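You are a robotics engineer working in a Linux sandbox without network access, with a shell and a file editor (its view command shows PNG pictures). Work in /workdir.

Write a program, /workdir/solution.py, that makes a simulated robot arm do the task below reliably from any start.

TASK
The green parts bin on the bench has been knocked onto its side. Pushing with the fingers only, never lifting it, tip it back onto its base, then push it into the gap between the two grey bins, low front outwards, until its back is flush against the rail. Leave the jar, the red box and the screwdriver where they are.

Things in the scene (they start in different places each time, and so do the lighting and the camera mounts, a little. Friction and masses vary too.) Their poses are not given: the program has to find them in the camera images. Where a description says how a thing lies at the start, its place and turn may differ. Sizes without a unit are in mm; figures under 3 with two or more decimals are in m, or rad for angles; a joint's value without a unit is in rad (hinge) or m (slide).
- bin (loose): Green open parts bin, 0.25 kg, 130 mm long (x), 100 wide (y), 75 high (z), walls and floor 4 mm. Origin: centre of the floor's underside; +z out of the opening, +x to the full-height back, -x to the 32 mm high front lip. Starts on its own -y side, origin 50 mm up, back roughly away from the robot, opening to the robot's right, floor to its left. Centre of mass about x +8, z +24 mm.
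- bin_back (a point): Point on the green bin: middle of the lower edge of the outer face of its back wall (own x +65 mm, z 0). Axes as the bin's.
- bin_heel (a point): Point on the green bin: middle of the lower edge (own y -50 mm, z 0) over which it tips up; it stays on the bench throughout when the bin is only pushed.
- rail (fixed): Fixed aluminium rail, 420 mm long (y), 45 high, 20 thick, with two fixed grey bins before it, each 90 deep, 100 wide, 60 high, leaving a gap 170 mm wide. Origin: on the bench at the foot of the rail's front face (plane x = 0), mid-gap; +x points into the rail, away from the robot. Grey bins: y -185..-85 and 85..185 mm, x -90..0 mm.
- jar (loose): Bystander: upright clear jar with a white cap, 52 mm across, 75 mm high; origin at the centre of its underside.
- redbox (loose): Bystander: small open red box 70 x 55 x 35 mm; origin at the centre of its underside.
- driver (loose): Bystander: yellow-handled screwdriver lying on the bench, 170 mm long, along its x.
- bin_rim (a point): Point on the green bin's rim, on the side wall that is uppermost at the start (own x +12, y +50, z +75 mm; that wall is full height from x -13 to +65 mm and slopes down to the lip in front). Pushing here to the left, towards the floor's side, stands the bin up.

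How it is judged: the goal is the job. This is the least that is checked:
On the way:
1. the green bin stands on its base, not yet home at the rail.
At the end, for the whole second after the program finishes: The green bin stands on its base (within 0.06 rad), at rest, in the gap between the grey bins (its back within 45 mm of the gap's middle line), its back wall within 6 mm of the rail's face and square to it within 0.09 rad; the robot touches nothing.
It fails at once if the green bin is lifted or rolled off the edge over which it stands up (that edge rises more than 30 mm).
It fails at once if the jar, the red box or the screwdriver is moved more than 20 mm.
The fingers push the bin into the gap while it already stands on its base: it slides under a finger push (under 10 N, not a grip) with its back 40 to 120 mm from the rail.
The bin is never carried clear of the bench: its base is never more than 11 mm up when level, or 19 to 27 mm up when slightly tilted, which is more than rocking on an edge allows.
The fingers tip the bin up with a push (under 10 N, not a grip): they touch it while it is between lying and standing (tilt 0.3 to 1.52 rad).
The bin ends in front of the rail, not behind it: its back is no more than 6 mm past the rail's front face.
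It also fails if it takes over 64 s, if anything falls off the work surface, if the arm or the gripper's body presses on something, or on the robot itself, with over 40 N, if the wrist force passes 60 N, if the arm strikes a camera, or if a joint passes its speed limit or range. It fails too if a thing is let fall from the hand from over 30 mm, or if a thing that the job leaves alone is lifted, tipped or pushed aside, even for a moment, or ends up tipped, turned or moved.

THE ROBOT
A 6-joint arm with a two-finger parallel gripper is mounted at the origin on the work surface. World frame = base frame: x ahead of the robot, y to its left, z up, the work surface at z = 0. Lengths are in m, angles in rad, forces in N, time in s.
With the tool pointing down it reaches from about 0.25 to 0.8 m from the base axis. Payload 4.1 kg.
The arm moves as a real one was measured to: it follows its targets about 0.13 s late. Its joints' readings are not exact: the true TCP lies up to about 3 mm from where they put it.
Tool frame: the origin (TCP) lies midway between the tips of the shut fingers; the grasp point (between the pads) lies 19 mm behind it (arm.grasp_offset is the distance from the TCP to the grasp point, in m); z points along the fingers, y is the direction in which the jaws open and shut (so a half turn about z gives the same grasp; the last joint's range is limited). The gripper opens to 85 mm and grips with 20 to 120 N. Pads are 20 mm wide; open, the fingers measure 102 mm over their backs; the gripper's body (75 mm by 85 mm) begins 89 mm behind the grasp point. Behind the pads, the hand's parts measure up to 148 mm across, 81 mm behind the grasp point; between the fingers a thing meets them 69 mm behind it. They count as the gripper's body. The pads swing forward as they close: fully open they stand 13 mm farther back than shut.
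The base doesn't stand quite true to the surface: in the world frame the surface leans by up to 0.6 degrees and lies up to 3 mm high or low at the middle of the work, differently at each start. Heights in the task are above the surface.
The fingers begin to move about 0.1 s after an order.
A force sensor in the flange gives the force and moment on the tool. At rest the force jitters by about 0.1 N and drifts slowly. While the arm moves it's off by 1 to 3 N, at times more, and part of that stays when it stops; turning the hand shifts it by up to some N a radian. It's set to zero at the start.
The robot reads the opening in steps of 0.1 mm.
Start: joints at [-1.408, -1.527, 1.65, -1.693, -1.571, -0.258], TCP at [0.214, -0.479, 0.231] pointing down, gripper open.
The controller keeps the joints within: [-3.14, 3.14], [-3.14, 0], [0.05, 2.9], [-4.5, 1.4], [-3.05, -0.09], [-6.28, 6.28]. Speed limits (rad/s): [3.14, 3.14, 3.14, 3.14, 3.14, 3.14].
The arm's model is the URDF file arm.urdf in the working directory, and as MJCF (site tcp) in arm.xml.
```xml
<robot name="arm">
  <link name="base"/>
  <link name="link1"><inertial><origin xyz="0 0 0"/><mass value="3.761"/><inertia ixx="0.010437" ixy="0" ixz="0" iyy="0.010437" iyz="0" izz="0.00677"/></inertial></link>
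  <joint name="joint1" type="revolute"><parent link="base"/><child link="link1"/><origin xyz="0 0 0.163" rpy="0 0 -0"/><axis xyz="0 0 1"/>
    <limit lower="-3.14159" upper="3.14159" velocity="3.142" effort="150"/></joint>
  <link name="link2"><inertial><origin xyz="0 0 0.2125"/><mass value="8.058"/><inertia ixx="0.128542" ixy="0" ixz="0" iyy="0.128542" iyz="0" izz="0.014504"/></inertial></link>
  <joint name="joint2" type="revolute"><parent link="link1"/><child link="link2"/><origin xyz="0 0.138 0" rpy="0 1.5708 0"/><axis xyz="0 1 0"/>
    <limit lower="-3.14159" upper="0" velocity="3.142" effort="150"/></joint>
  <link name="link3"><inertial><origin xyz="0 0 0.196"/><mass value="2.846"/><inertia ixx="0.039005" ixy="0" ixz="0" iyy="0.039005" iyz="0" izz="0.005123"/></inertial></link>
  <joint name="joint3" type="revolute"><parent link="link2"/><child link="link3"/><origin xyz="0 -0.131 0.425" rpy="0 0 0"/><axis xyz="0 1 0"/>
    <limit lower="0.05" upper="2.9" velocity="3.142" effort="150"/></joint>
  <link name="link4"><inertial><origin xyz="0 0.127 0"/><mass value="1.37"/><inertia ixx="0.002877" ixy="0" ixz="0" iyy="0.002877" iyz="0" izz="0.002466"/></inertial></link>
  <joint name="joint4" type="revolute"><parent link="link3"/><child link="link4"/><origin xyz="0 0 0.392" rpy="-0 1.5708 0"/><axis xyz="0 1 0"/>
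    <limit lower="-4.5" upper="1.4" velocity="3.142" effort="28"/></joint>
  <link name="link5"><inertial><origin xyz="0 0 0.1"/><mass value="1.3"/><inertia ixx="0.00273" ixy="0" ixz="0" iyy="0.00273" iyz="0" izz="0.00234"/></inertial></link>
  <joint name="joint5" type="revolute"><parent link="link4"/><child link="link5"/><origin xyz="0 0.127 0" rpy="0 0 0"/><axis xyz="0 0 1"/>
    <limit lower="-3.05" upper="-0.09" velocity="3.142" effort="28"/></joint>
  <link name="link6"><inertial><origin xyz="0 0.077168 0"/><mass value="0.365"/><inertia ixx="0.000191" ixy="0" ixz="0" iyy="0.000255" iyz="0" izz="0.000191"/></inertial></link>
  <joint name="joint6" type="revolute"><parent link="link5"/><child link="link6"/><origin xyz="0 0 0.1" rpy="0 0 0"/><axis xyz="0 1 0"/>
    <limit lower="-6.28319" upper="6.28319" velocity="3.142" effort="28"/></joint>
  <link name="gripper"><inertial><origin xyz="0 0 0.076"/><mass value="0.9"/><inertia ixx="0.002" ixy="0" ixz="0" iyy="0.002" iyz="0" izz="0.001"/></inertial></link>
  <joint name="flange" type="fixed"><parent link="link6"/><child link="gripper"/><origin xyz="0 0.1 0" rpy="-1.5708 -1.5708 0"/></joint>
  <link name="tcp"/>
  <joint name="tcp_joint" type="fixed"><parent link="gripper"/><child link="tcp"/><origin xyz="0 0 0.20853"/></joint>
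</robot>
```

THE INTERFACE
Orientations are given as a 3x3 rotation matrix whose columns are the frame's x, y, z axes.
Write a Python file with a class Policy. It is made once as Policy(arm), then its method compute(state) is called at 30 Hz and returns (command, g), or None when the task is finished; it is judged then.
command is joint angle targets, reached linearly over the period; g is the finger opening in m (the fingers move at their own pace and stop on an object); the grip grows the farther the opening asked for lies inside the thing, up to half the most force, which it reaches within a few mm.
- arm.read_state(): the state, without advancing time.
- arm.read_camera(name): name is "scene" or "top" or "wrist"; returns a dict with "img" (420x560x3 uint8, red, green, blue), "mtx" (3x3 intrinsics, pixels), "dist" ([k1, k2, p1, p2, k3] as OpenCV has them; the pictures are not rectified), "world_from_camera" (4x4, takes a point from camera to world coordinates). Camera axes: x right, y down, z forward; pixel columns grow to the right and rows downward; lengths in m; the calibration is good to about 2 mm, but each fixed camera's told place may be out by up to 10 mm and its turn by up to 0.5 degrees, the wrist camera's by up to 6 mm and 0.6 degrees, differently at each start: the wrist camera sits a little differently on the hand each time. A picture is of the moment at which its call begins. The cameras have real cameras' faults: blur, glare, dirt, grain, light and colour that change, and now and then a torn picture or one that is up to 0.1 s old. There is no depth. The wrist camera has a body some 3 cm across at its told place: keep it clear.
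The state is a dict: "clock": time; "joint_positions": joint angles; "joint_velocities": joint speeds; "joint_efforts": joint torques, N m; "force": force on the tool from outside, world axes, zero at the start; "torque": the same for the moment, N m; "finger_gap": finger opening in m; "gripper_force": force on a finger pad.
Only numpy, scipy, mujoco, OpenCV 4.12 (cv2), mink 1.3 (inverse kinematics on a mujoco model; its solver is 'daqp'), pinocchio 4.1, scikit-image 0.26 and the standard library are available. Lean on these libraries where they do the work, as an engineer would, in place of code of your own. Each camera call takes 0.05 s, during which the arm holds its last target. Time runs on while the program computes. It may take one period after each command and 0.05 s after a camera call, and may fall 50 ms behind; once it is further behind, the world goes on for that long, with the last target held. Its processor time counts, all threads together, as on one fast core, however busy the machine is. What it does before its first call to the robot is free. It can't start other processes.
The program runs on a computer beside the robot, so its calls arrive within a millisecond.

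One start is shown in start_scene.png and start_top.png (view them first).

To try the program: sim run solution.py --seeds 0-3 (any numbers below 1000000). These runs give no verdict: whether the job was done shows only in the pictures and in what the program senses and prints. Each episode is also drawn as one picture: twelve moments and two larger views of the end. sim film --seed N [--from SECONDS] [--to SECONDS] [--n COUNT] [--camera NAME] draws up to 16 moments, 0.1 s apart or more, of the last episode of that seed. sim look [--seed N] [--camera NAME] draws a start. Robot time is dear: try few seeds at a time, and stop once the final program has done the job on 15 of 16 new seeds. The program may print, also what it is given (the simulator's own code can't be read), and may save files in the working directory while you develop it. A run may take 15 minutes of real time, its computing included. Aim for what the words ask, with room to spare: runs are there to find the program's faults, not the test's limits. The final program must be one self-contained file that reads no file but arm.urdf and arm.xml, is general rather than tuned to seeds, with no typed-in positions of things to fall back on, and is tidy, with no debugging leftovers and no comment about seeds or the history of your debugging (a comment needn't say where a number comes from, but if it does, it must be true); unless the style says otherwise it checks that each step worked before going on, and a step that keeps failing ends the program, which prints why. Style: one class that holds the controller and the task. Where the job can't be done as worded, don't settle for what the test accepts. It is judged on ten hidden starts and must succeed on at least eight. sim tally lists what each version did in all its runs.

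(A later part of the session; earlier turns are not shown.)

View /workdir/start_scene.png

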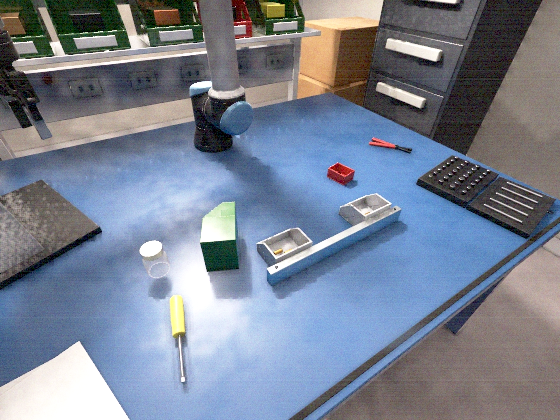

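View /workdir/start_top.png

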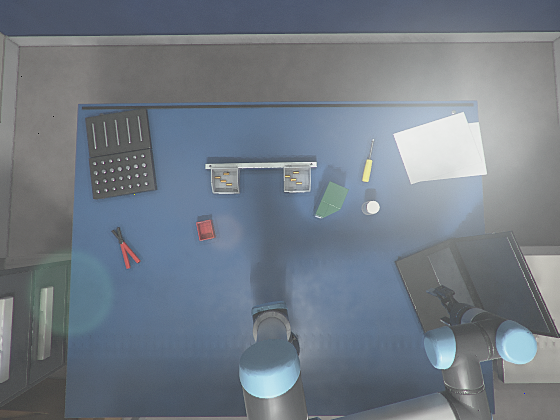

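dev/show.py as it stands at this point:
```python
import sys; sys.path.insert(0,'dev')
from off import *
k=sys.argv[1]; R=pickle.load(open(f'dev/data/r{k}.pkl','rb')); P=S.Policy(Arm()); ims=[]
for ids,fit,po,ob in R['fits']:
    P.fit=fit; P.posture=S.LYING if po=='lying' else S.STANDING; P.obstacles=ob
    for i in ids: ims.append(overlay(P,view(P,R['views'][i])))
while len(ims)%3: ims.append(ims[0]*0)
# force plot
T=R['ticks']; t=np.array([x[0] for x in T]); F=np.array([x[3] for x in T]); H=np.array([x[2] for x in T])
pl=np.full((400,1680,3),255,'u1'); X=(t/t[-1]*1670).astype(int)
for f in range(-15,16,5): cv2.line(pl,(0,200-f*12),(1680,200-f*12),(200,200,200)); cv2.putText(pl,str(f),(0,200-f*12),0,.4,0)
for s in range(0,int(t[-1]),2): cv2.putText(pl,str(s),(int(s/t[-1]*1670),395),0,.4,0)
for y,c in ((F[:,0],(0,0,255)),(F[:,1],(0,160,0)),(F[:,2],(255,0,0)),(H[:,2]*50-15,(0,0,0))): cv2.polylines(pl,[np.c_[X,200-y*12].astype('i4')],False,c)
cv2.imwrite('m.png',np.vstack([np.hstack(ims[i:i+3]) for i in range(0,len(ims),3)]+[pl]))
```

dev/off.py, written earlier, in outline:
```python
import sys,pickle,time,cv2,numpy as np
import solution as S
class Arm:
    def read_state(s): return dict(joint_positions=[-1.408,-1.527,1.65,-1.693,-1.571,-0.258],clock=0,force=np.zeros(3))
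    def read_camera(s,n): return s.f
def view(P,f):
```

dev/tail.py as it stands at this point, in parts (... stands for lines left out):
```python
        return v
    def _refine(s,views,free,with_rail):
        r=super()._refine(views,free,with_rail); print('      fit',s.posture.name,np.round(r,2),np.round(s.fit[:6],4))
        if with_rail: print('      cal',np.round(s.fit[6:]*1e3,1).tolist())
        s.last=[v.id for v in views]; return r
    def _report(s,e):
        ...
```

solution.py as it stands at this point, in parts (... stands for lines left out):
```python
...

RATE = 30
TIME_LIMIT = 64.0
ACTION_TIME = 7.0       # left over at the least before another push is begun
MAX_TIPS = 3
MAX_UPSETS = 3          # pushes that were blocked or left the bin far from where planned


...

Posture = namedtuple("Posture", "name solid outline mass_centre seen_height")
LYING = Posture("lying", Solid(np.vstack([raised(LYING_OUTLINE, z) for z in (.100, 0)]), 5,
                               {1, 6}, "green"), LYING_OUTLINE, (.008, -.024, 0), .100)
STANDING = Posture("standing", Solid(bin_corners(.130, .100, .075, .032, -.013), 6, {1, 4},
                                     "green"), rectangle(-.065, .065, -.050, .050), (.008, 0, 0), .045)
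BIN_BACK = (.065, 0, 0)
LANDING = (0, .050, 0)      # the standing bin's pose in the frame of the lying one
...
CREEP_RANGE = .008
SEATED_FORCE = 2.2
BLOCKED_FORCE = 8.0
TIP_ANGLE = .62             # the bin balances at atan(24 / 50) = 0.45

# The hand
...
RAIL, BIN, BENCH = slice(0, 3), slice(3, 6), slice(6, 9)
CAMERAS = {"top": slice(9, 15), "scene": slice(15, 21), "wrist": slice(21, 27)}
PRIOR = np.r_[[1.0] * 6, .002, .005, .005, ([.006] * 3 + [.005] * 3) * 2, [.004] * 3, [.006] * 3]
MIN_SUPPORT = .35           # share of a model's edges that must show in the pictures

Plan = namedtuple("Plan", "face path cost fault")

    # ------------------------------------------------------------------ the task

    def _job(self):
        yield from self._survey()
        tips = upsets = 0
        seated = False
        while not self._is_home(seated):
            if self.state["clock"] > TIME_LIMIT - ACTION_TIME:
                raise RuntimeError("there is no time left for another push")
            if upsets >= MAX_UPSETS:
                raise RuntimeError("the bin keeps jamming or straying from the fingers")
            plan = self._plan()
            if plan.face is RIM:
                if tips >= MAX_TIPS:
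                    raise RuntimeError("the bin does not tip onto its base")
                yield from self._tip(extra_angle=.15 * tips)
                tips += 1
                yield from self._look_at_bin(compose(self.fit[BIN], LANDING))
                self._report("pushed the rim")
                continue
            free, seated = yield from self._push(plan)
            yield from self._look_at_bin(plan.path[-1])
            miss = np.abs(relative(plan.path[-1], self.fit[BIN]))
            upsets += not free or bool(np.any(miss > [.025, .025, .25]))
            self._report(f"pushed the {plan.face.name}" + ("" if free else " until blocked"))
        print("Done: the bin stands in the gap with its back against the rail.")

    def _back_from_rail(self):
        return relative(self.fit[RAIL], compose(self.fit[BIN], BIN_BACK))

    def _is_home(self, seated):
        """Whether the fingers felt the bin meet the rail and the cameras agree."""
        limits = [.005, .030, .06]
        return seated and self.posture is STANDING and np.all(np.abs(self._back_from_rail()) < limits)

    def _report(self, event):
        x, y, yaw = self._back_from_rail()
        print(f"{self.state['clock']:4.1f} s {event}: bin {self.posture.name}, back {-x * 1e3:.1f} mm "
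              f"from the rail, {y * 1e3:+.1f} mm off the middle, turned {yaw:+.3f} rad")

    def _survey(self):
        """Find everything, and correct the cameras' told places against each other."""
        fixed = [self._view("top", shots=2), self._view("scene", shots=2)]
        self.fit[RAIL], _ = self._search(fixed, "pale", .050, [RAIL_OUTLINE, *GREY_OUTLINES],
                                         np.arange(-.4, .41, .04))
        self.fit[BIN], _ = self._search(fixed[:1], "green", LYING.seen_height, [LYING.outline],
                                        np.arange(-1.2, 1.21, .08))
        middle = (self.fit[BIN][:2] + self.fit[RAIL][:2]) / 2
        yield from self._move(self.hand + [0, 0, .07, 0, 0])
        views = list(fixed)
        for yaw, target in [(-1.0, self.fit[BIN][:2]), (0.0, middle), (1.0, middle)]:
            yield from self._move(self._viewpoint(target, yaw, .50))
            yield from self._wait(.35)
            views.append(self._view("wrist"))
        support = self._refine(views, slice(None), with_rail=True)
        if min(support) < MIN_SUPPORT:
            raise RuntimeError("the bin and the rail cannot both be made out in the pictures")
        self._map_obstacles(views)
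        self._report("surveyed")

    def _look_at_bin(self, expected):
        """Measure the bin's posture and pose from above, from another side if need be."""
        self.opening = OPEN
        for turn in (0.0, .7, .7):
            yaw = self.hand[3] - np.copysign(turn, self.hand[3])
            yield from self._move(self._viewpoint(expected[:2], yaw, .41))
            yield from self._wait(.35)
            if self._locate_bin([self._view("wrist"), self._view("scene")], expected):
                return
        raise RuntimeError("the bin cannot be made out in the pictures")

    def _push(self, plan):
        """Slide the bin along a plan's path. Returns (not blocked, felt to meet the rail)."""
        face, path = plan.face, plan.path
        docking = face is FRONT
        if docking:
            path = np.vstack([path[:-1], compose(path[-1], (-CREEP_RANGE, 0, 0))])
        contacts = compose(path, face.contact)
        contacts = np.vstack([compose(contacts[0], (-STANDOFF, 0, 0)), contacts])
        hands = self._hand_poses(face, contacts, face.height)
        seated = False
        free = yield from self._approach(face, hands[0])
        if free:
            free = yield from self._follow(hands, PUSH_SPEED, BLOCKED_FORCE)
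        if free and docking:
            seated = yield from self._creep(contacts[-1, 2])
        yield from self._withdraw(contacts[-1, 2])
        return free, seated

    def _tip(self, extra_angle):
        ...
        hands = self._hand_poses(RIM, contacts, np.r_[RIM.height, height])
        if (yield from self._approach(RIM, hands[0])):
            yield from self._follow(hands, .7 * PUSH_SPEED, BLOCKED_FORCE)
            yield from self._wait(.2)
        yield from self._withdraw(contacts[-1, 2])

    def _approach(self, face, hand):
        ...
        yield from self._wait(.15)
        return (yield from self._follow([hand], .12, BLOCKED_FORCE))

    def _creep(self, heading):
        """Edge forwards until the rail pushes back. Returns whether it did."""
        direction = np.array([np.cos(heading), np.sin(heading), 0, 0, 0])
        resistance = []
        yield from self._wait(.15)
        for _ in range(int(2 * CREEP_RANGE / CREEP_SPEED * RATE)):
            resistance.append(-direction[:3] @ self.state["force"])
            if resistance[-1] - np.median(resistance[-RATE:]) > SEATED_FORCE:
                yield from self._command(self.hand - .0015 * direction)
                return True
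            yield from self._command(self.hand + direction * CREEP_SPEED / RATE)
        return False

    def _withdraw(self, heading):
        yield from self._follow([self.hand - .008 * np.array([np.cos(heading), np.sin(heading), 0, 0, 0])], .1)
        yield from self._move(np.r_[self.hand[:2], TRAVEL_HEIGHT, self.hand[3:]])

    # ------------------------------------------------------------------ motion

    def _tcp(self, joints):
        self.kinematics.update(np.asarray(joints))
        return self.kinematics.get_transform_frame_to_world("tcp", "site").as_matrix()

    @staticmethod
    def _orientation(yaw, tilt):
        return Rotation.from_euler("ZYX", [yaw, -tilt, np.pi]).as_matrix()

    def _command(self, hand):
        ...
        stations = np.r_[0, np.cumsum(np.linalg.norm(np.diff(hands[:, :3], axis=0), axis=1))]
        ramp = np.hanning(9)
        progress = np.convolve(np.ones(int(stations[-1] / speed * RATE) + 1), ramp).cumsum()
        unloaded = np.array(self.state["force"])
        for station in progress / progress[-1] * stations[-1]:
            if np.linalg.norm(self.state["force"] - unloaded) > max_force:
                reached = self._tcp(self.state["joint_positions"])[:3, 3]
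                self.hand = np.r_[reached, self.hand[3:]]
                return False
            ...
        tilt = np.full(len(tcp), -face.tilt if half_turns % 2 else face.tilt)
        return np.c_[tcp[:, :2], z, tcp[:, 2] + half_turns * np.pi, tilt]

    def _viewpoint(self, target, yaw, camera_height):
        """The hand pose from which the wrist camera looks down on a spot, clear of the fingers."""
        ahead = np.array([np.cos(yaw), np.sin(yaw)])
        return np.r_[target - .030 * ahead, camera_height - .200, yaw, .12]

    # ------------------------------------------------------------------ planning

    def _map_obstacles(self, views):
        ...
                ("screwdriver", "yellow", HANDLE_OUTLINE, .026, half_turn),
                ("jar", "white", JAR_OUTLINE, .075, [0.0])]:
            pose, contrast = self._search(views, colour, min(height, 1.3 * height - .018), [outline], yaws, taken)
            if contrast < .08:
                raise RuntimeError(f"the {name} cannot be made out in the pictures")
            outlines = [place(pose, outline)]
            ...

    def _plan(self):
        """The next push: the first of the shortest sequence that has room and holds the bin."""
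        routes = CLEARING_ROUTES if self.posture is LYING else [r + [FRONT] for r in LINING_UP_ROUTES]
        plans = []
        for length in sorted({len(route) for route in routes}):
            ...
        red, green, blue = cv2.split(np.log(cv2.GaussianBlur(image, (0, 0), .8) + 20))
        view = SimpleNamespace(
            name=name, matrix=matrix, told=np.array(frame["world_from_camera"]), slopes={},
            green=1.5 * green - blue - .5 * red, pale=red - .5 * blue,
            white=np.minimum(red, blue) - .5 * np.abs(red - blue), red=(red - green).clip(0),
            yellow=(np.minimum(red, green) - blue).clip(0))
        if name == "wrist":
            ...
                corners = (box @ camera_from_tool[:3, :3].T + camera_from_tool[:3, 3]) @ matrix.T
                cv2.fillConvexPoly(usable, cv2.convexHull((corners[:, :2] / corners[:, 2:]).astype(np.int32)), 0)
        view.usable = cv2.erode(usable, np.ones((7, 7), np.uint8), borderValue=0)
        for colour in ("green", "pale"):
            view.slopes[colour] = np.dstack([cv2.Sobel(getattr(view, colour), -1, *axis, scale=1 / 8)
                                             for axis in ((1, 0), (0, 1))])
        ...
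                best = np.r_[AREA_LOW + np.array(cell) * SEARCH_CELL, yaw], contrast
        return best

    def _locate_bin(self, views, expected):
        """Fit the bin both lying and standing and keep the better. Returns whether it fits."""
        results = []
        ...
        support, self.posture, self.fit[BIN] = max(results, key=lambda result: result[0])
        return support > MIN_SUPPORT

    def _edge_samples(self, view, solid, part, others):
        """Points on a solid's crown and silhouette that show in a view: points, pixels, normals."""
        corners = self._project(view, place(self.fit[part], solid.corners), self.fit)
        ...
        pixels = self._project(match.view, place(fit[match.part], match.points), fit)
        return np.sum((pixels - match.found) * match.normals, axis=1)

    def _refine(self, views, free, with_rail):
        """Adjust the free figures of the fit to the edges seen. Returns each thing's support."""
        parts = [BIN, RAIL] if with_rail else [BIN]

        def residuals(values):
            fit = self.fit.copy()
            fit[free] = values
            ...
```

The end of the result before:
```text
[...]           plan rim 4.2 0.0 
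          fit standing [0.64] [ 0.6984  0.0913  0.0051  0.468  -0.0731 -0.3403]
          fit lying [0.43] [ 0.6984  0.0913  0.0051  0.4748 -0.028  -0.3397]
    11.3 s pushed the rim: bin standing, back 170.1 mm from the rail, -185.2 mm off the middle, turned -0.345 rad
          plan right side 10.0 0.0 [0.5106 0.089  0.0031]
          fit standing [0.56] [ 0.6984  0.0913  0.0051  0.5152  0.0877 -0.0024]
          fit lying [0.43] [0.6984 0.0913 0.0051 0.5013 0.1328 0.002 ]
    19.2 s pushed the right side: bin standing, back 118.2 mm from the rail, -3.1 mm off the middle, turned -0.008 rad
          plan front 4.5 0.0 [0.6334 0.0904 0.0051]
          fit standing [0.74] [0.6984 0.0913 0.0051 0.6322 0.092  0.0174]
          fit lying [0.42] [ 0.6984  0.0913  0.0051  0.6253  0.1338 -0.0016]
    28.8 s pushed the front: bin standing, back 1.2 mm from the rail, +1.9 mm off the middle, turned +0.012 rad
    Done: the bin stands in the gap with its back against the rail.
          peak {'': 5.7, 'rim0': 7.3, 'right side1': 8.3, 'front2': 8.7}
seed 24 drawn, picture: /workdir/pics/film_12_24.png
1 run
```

```bash
cd /workdir; python dev/show.py 24
```

View /workdir/m.png

View /workdir/pics/film_11_23.png

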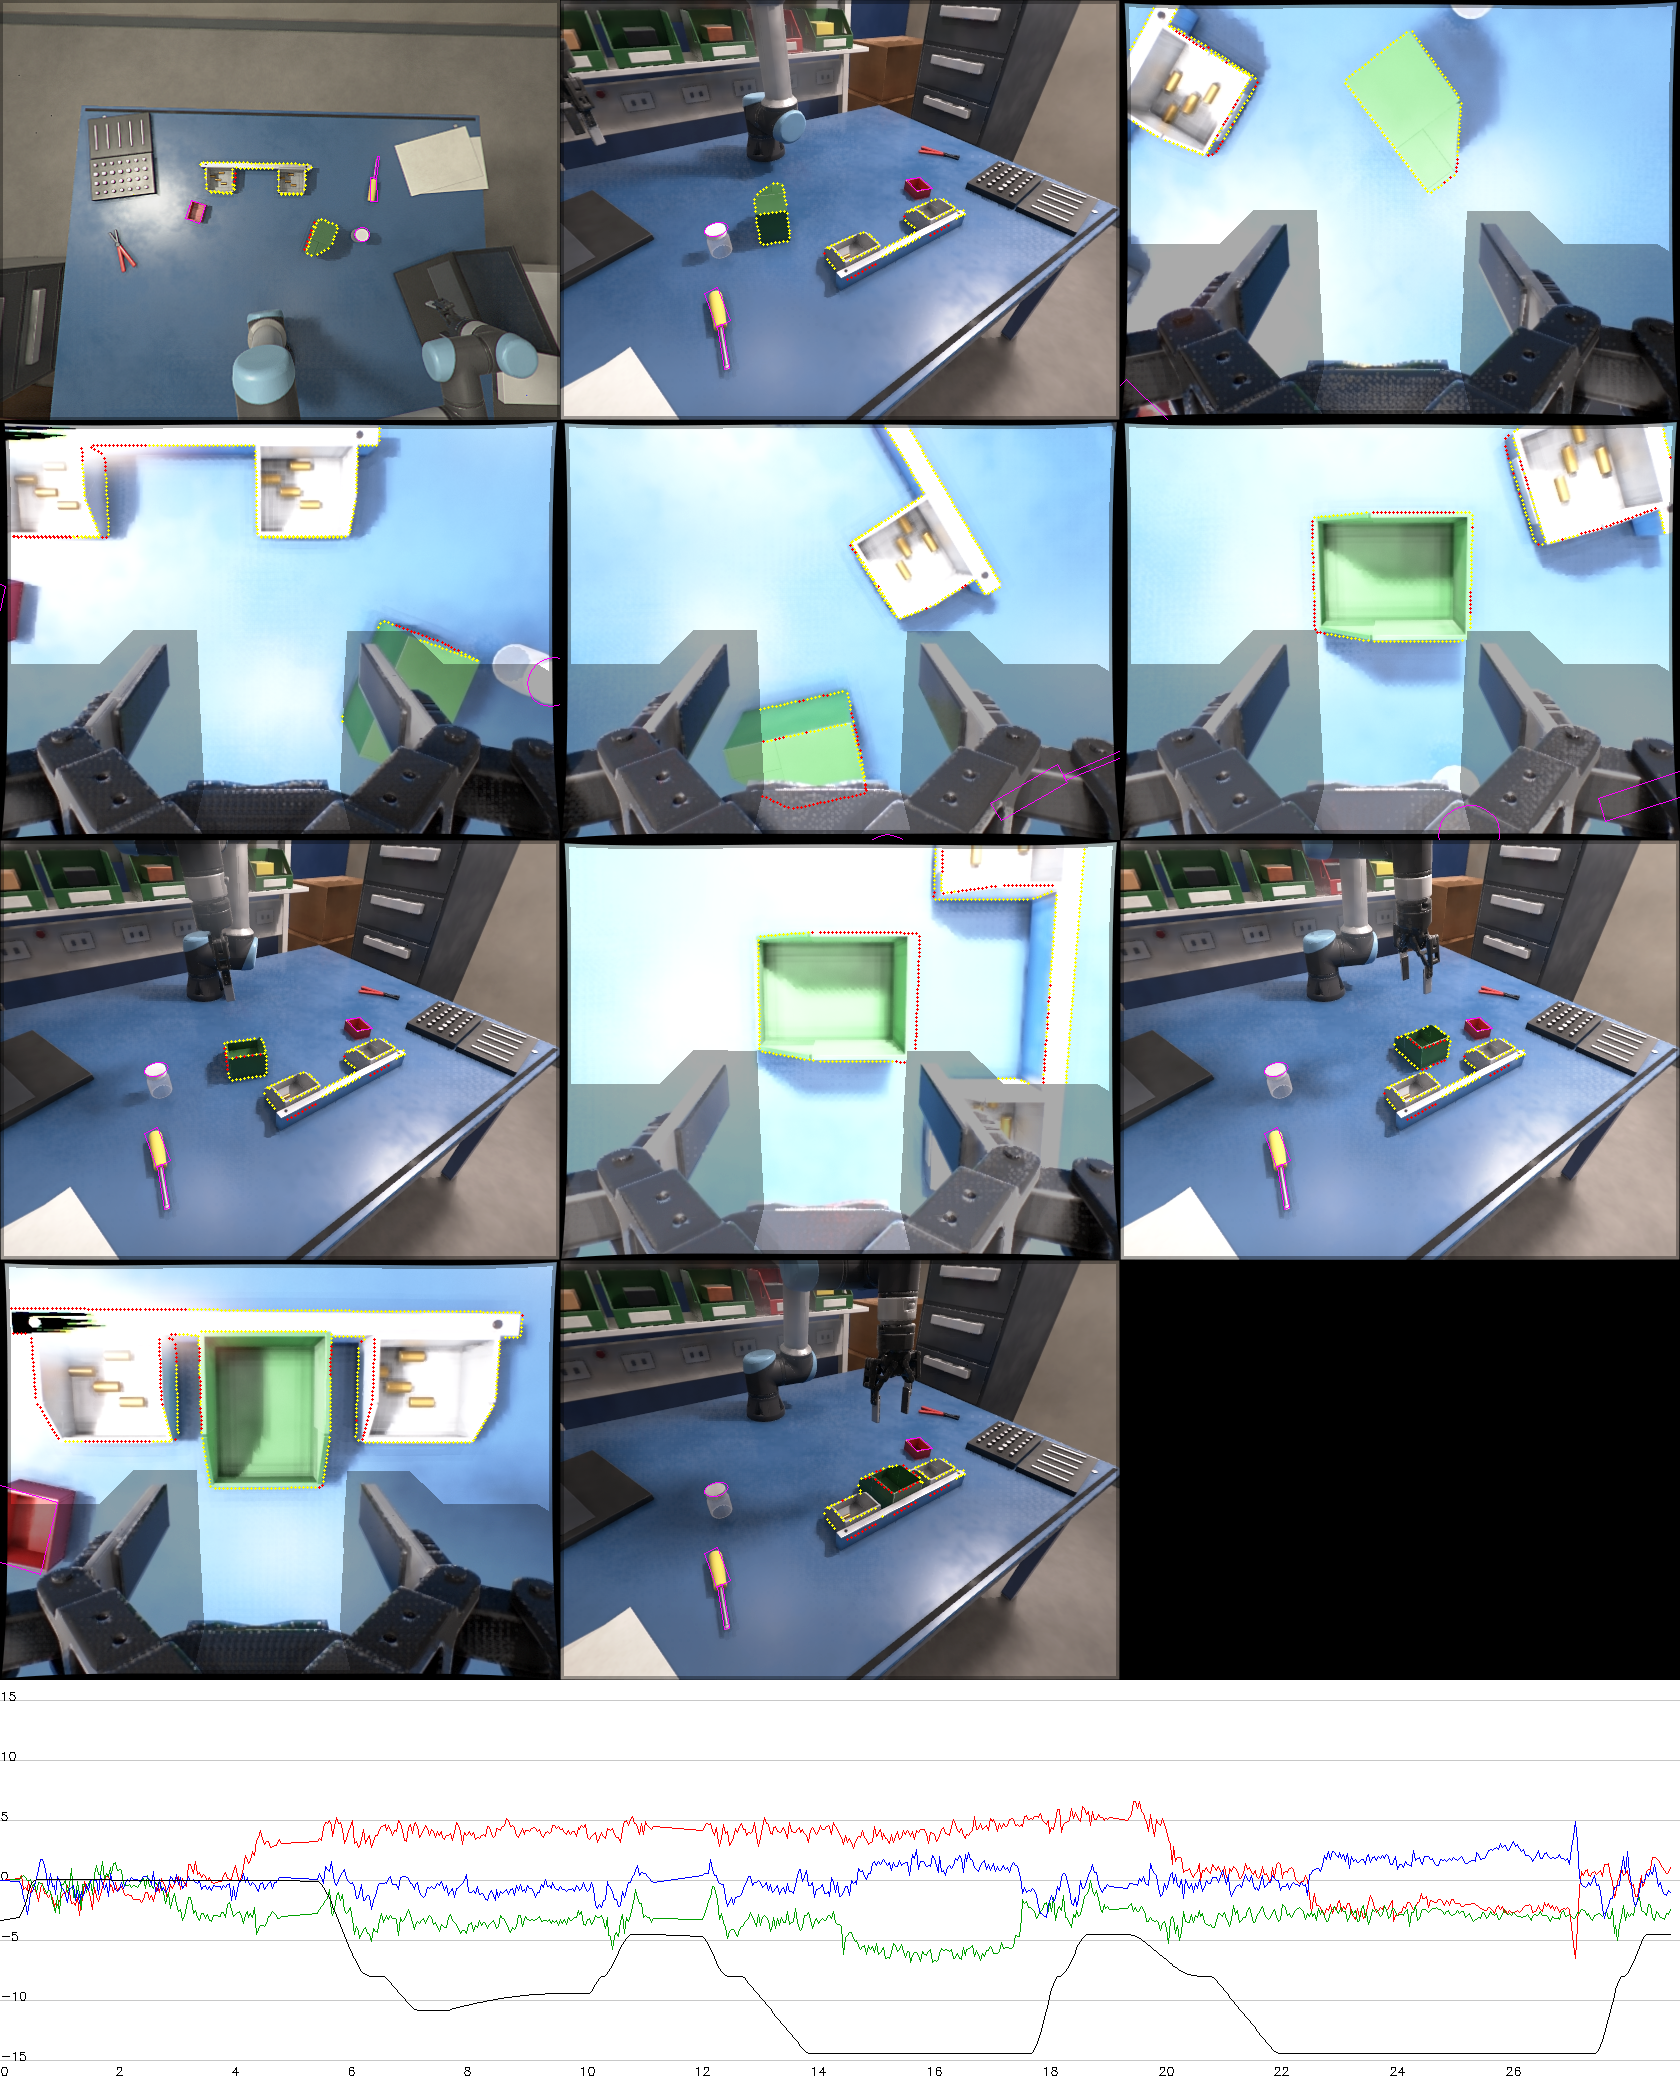

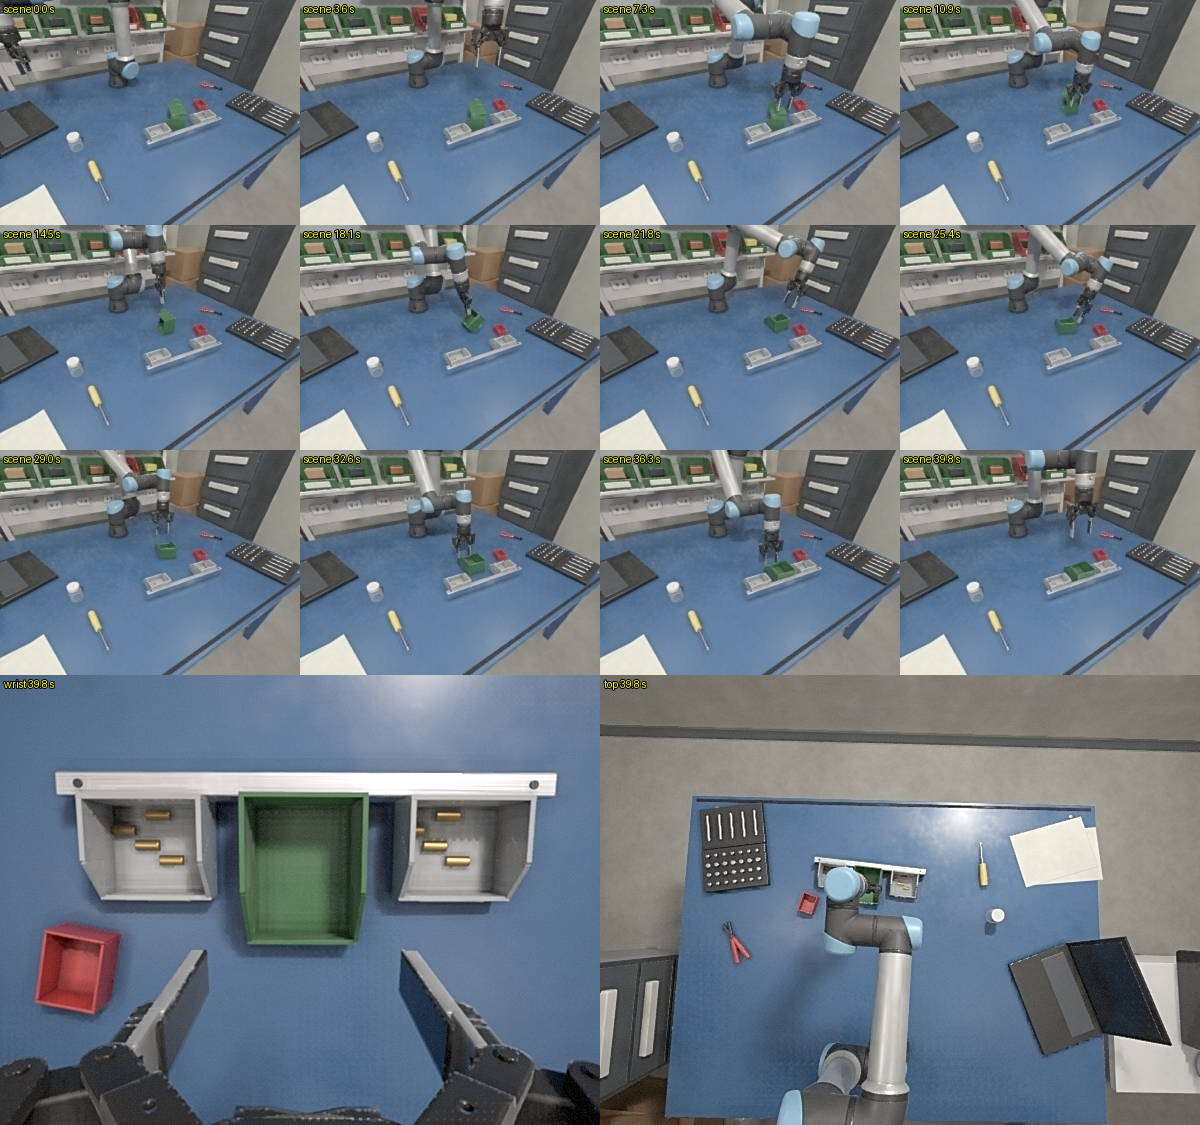

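```bash
cd /workdir; python - <<'E'
s=open('solution.py').read()
def rep(a,b):
    global s
    assert s.count(a)==1,a
    s=s.replace(a,b)
def between(a,b,new):
    global s
    i=s.index(a); j=s.index(b,i); s=s[:i]+new+s[j:]
rep("ACTION_TIME = 7.0       # left over at the least before another push is begun","ACTION_TIME = 11.0      # must be left before another push is begun")
rep("MAX_UPSETS = 3          # pushes that were blocked or left the bin far from where planned","MAX_UPSETS = 3          # pushes that were blocked or did not leave the bin where planned")
rep('{1, 6}, "green")','{1, 6}, "greenish")'); rep('''"green"), rectangle(-.065, .065, -.050, .050), (.008, 0, 0), .045)''','''"greenish"),
                   rectangle(-.065, .065, -.050, .050), (.008, 0, 0), .045)''')
rep('''{1, 4},
                                     "greenish"),''','''{1, 4}, "greenish"),''')
rep('for colour in ("green", "pale"):','for colour in ("greenish", "pale"):')
rep('''            green=1.5 * green - blue - .5 * red, pale=red - .5 * blue,
''','''            green=(green - np.maximum(red, blue)).clip(-.03),
            greenish=1.5 * green - blue - .5 * red, pale=red - .5 * blue,
''')
rep("MIN_SUPPORT = .35           # share of a model's edges that must show in the pictures",
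"MIN_SUPPORT = .45           # share of a model's edges that must show in the pictures\nSURE_SUPPORT = .75          # share above which no other fit needs trying\nMIN_CONTRAST = .08          # of a bystander against its surroundings, in log colour")
rep("contrast < .08","contrast < MIN_CONTRAST")
between("    def _job","    def _back_from_rail",'''    def _job(self):
        yield from self._survey()
        tips = upsets = 0
        while True:
            plan = self._plan()
            if self.state["clock"] > TIME_LIMIT - ACTION_TIME:
                raise RuntimeError("there is no time left for another push")
            if plan.face is RIM:
                yield from self._tip(extra_angle=.15 * tips)
                yield from self._look_at_bin(STANDING, compose(self.fit[BIN], LANDING))
                self._report("pushed the rim")
                tips += 1
                if self.posture is LYING and tips >= MAX_TIPS:
                    raise RuntimeError("the bin does not tip onto its base")
                continue
            completed = yield from self._push(plan)
            yield from self._look_at_bin(self.posture, plan.path[-1])
            self._report(f"pushed the {plan.face.name}" + ("" if completed else " (not as planned)"))
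            if plan.face is FRONT and completed and self._is_within(HOME_LIMITS):
                print("Done: the bin stands in the gap with its back against the rail.")
                return
            strayed = np.any(np.abs(relative(plan.path[-1], self.fit[BIN])) > STRAY_LIMITS)
            if plan.face is FRONT or strayed or not completed:
                upsets += 1
            if upsets >= MAX_UPSETS:
                raise RuntimeError("the pushes keep failing to put the bin where it should go")

''')
between("    def _is_home","    def _report",'''    def _is_within(self, limits):
        """Whether the bin stands that near to its place at the rail."""
        return self.posture is STANDING and np.all(np.abs(self._back_from_rail()) < limits)

''')
rep("TIP_ANGLE = .62 ","STRAY_LIMITS = (.025, .025, .25)\nNEARLY_HOME_LIMITS = (.020, .025, .12)\nHOME_LIMITS = (.004, .030, .05)\nTIP_ANGLE = .62 ")
between("    def _survey","    def _tip",'''    def _survey(self):
        """Find everything, and correct the cameras' told places against each other."""
        views = [self._view("top", shots=2), self._view("scene", shots=2)]
        yield from self._move(self.hand + [0, 0, .07, 0, 0])
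        for side, camera_height in [(-1, .50), (1, .56)]:
            self.fit[:] = 0
            self.fit[RAIL], _ = self._search(views, "pale", .050, [RAIL_OUTLINE, *GREY_OUTLINES],
                                             np.arange(-.4, .41, .04))
            self.fit[BIN], _ = self._search(views, "green", LYING.seen_height, [LYING.outline],
                                            np.arange(-1.2, 1.21, .08))
            gap = compose(self.fit[RAIL], (-.050, 0, 0))
            for yaw, towards_gap in [(side, 0), (0, .75), (-side, .25)]:
                target = self.fit[BIN] + towards_gap * (gap - self.fit[BIN])
                yield from self._hover(target, yaw, camera_height)
                views.append(self._view("wrist"))
            if min(self._refine(views, slice(None), [BIN, RAIL])) > MIN_SUPPORT:
                self._map_obstacles(views)
                self._report("surveyed")
                return
        raise RuntimeError("the bin and the rail cannot both be made out in the pictures")

    def _look_at_bin(self, posture, pose):
        """Measure the bin, expected in this posture and pose; from other sides if need be."""
        self.opening = OPEN
        turn = -np.copysign(.8, self.hand[3])
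        for attempt in range(3):
            yield from self._hover(pose, self.hand[3] + turn * (attempt > 0), .41 + .05 * attempt)
            if self._locate_bin([self._view("wrist"), self._view("scene")], posture, pose):
                return
        raise RuntimeError("the bin cannot be made out in the pictures")

    def _push(self, plan):
        """Slide the bin along a plan's path. Returns whether the forces felt were as expected."""
        face, path = plan.face, plan.path
        if face is FRONT:
            path = np.vstack([path[:-1], compose(path[-1], (-CREEP_RANGE, 0, 0))])
        contacts = compose(path, face.contact)
        contacts = np.vstack([compose(contacts[0], (-STANDOFF, 0, 0)), contacts])
        hands = self._hand_poses(face, contacts, face.height)
        completed = yield from self._approach(face, hands[0])
        if completed:
            completed = yield from self._follow(hands, PUSH_SPEED, BLOCKED_FORCE)
        if completed and face is FRONT:
            completed = yield from self._creep(contacts[-1, 2])
        yield from self._withdraw(face)
        return completed

''')
rep('''            yield from self._wait(.2)
        yield from self._withdraw(contacts[-1, 2])''','''            yield from self._wait(.2)
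        yield from self._withdraw(RIM)''')
between("    def _creep","    # ------------------------------------------------------------------ motion",'''    def _creep(self, heading):
        """Edge forwards until the rail pushes back. Returns whether it did."""
        direction = np.array([np.cos(heading), np.sin(heading), 0, 0, 0])
        resistance = []
        yield from self._wait(.15)
        for _ in range(int(2 * CREEP_RANGE / CREEP_SPEED * RATE)):
            resistance.append(-direction[:3] @ self.state["force"])
            if resistance[-1] - np.median(resistance[-RATE:]) > SEATED_FORCE:
                yield from self._command(self.hand - .0015 * direction)
                return True
            yield from self._command(self.hand + direction * CREEP_SPEED / RATE)
        return False

    def _withdraw(self):
        """Back away from the bin, the way the hand leans, and rise clear of everything."""
        yaw, tilt = self.hand[3:]
        yield from self._follow([self.hand - np.copysign(.008, tilt) * np.r_[np.cos(yaw), np.sin(yaw), 0, 0, 0]], .1)
        yield from self._move(np.r_[self.hand[:2], TRAVEL_HEIGHT, self.hand[3:]])

    def _hover(self, target, yaw, camera_height):
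        """Hold the wrist camera still above a spot, which shows clear of the fingers."""
        tcp = target[:2] - .030 * np.array([np.cos(yaw), np.sin(yaw)])
        yield from self._move(np.r_[tcp, camera_height - .200, yaw, .12])
        yield from self._wait(.35)

''')
s=s.replace("self._withdraw(face)","self._withdraw()").replace("self._withdraw(RIM)","self._withdraw()")
between("    def _viewpoint","    # ------------------------------------------------------------------ planning","")
rep('''        unloaded = np.array(self.state["force"])
        for station in progress / progress[-1] * stations[-1]:
            if np.linalg.norm(self.state["force"] - unloaded) > max_force:
''','''        forces = []
        for station in progress / progress[-1] * stations[-1]:
            # The sensor's zero wanders as the hand turns, so only a quick rise counts.
            forces.append(np.array(self.state["force"]))
            if np.linalg.norm(forces[-1] - np.median(forces[-RATE:], axis=0)) > max_force:
''')
rep('''        routes = CLEARING_ROUTES if''','''        if self._is_within(NEARLY_HOME_LIMITS):
            home = compose(self.fit[RAIL], (-BIN_BACK[0], self._back_from_rail()[1], 0))
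            return Plan(FRONT, np.array([self.fit[BIN], home]), PUSH_COST, 0.0)
        routes = CLEARING_ROUTES if''')
between("    def _locate_bin","    def _edge_samples",'''    def _locate_bin(self, views, posture, pose):
        """Fit the bin where it is expected, else search for it. Returns whether it fits."""
        best = (0.0, posture, pose)
        for self.posture, start in [(posture, pose), (STANDING, None), (LYING, None)]:
            if start is None:
                start, _ = self._search(views[:1], "green", self.posture.seen_height, [self.posture.outline],
                                        pose[2] + np.arange(-.72, .73, .08))
            self.fit[BIN] = start
            support, = self._refine(views, BIN, [BIN])
            if self.posture is not posture:
                support -= .1
            if support > best[0]:
                best = (support, self.posture, self.fit[BIN].copy())
            if support > SURE_SUPPORT:
                break
        support, self.posture, self.fit[BIN] = best
        return support > MIN_SUPPORT

''')
rep("def _refine(self, views, free, with_rail):","def _refine(self, views, free, parts):")
rep('''        parts = [BIN, RAIL] if with_rail else [BIN]

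''','')
open('solution.py','w').write(s)
t=open('dev/tail.py').read().replace("if with_rail:","if len(with_rail)>1:"); open('dev/tail.py','w').write(t)
E
for s in $(seq 36 79); do sim look --seed $s --camera top >/dev/null; done
cat > dev/tops.py <<'E'
import sys; sys.path.insert(0,'dev')
from off import *
import glob,re
f0=pickle.load(open('dev/data/d1.pkl','rb'))[0]
files=sorted(glob.glob('pics/look_*.png'),key=lambda f:int(re.findall(r'\d+',f)[0])); ims=[];lay=[]
for k,fn in enumerate(files):
    P=S.Policy(Arm()); v=view(P,dict(f0,img=cv2.imread(fn)[...,::-1]))
    P.fit[S.RAIL],c=P._search([v],'pale',.05,[S.RAIL_OUTLINE,*S.GREY_OUTLINES],np.arange(-.4,.41,.04))
    P.fit[S.BIN],c2=P._search([v],'green',.1,[S.LYING.outline],np.arange(-1.2,1.21,.08))
    sup=P._refine([v],slice(0,6),[S.BIN,S.RAIL])
    try: P._map_obstacles([v])
    except RuntimeError as e: print(k,e)
    if min(sup)<.6 or c<.15 or c2<.1: print(k,sup,c,c2)
    lay.append((P.fit.copy(),P.obstacles))
    im=overlay(P,v)[120:280,150:410].copy(); cv2.putText(im,str(k),(3,15),0,.5,(0,255,255),1); ims.append(im)
pickle.dump(lay,open('dev/data/layouts.pkl','wb'))
F=np.array([l[0][:6] for l in lay]); print(F.min(0),F.max(0))
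cv2.imwrite('m.png',np.vstack([np.hstack(ims[k:k+8]) for k in range(0,80,8)]))
E
OMP_NUM_THREADS=1 python dev/tops.py
```

View /workdir/m.png

```text
11 the screwdriver cannot be made out in the pictures
39 [np.float64(1.0), np.float64(0.978021978021978)] 0.2969141900539398 0.08176183700561523
72 the screwdriver cannot be made out in the pictures
72 [np.float64(0.9696969696969697), np.float64(0.9340659340659341)] 0.21919791400432587 0.03147297352552414
[ 0.5937 -0.1477 -0.1504  0.4167 -0.2152 -0.7972] [0.7444 0.1988 0.12   0.5977 0.1468 0.877 ]
```

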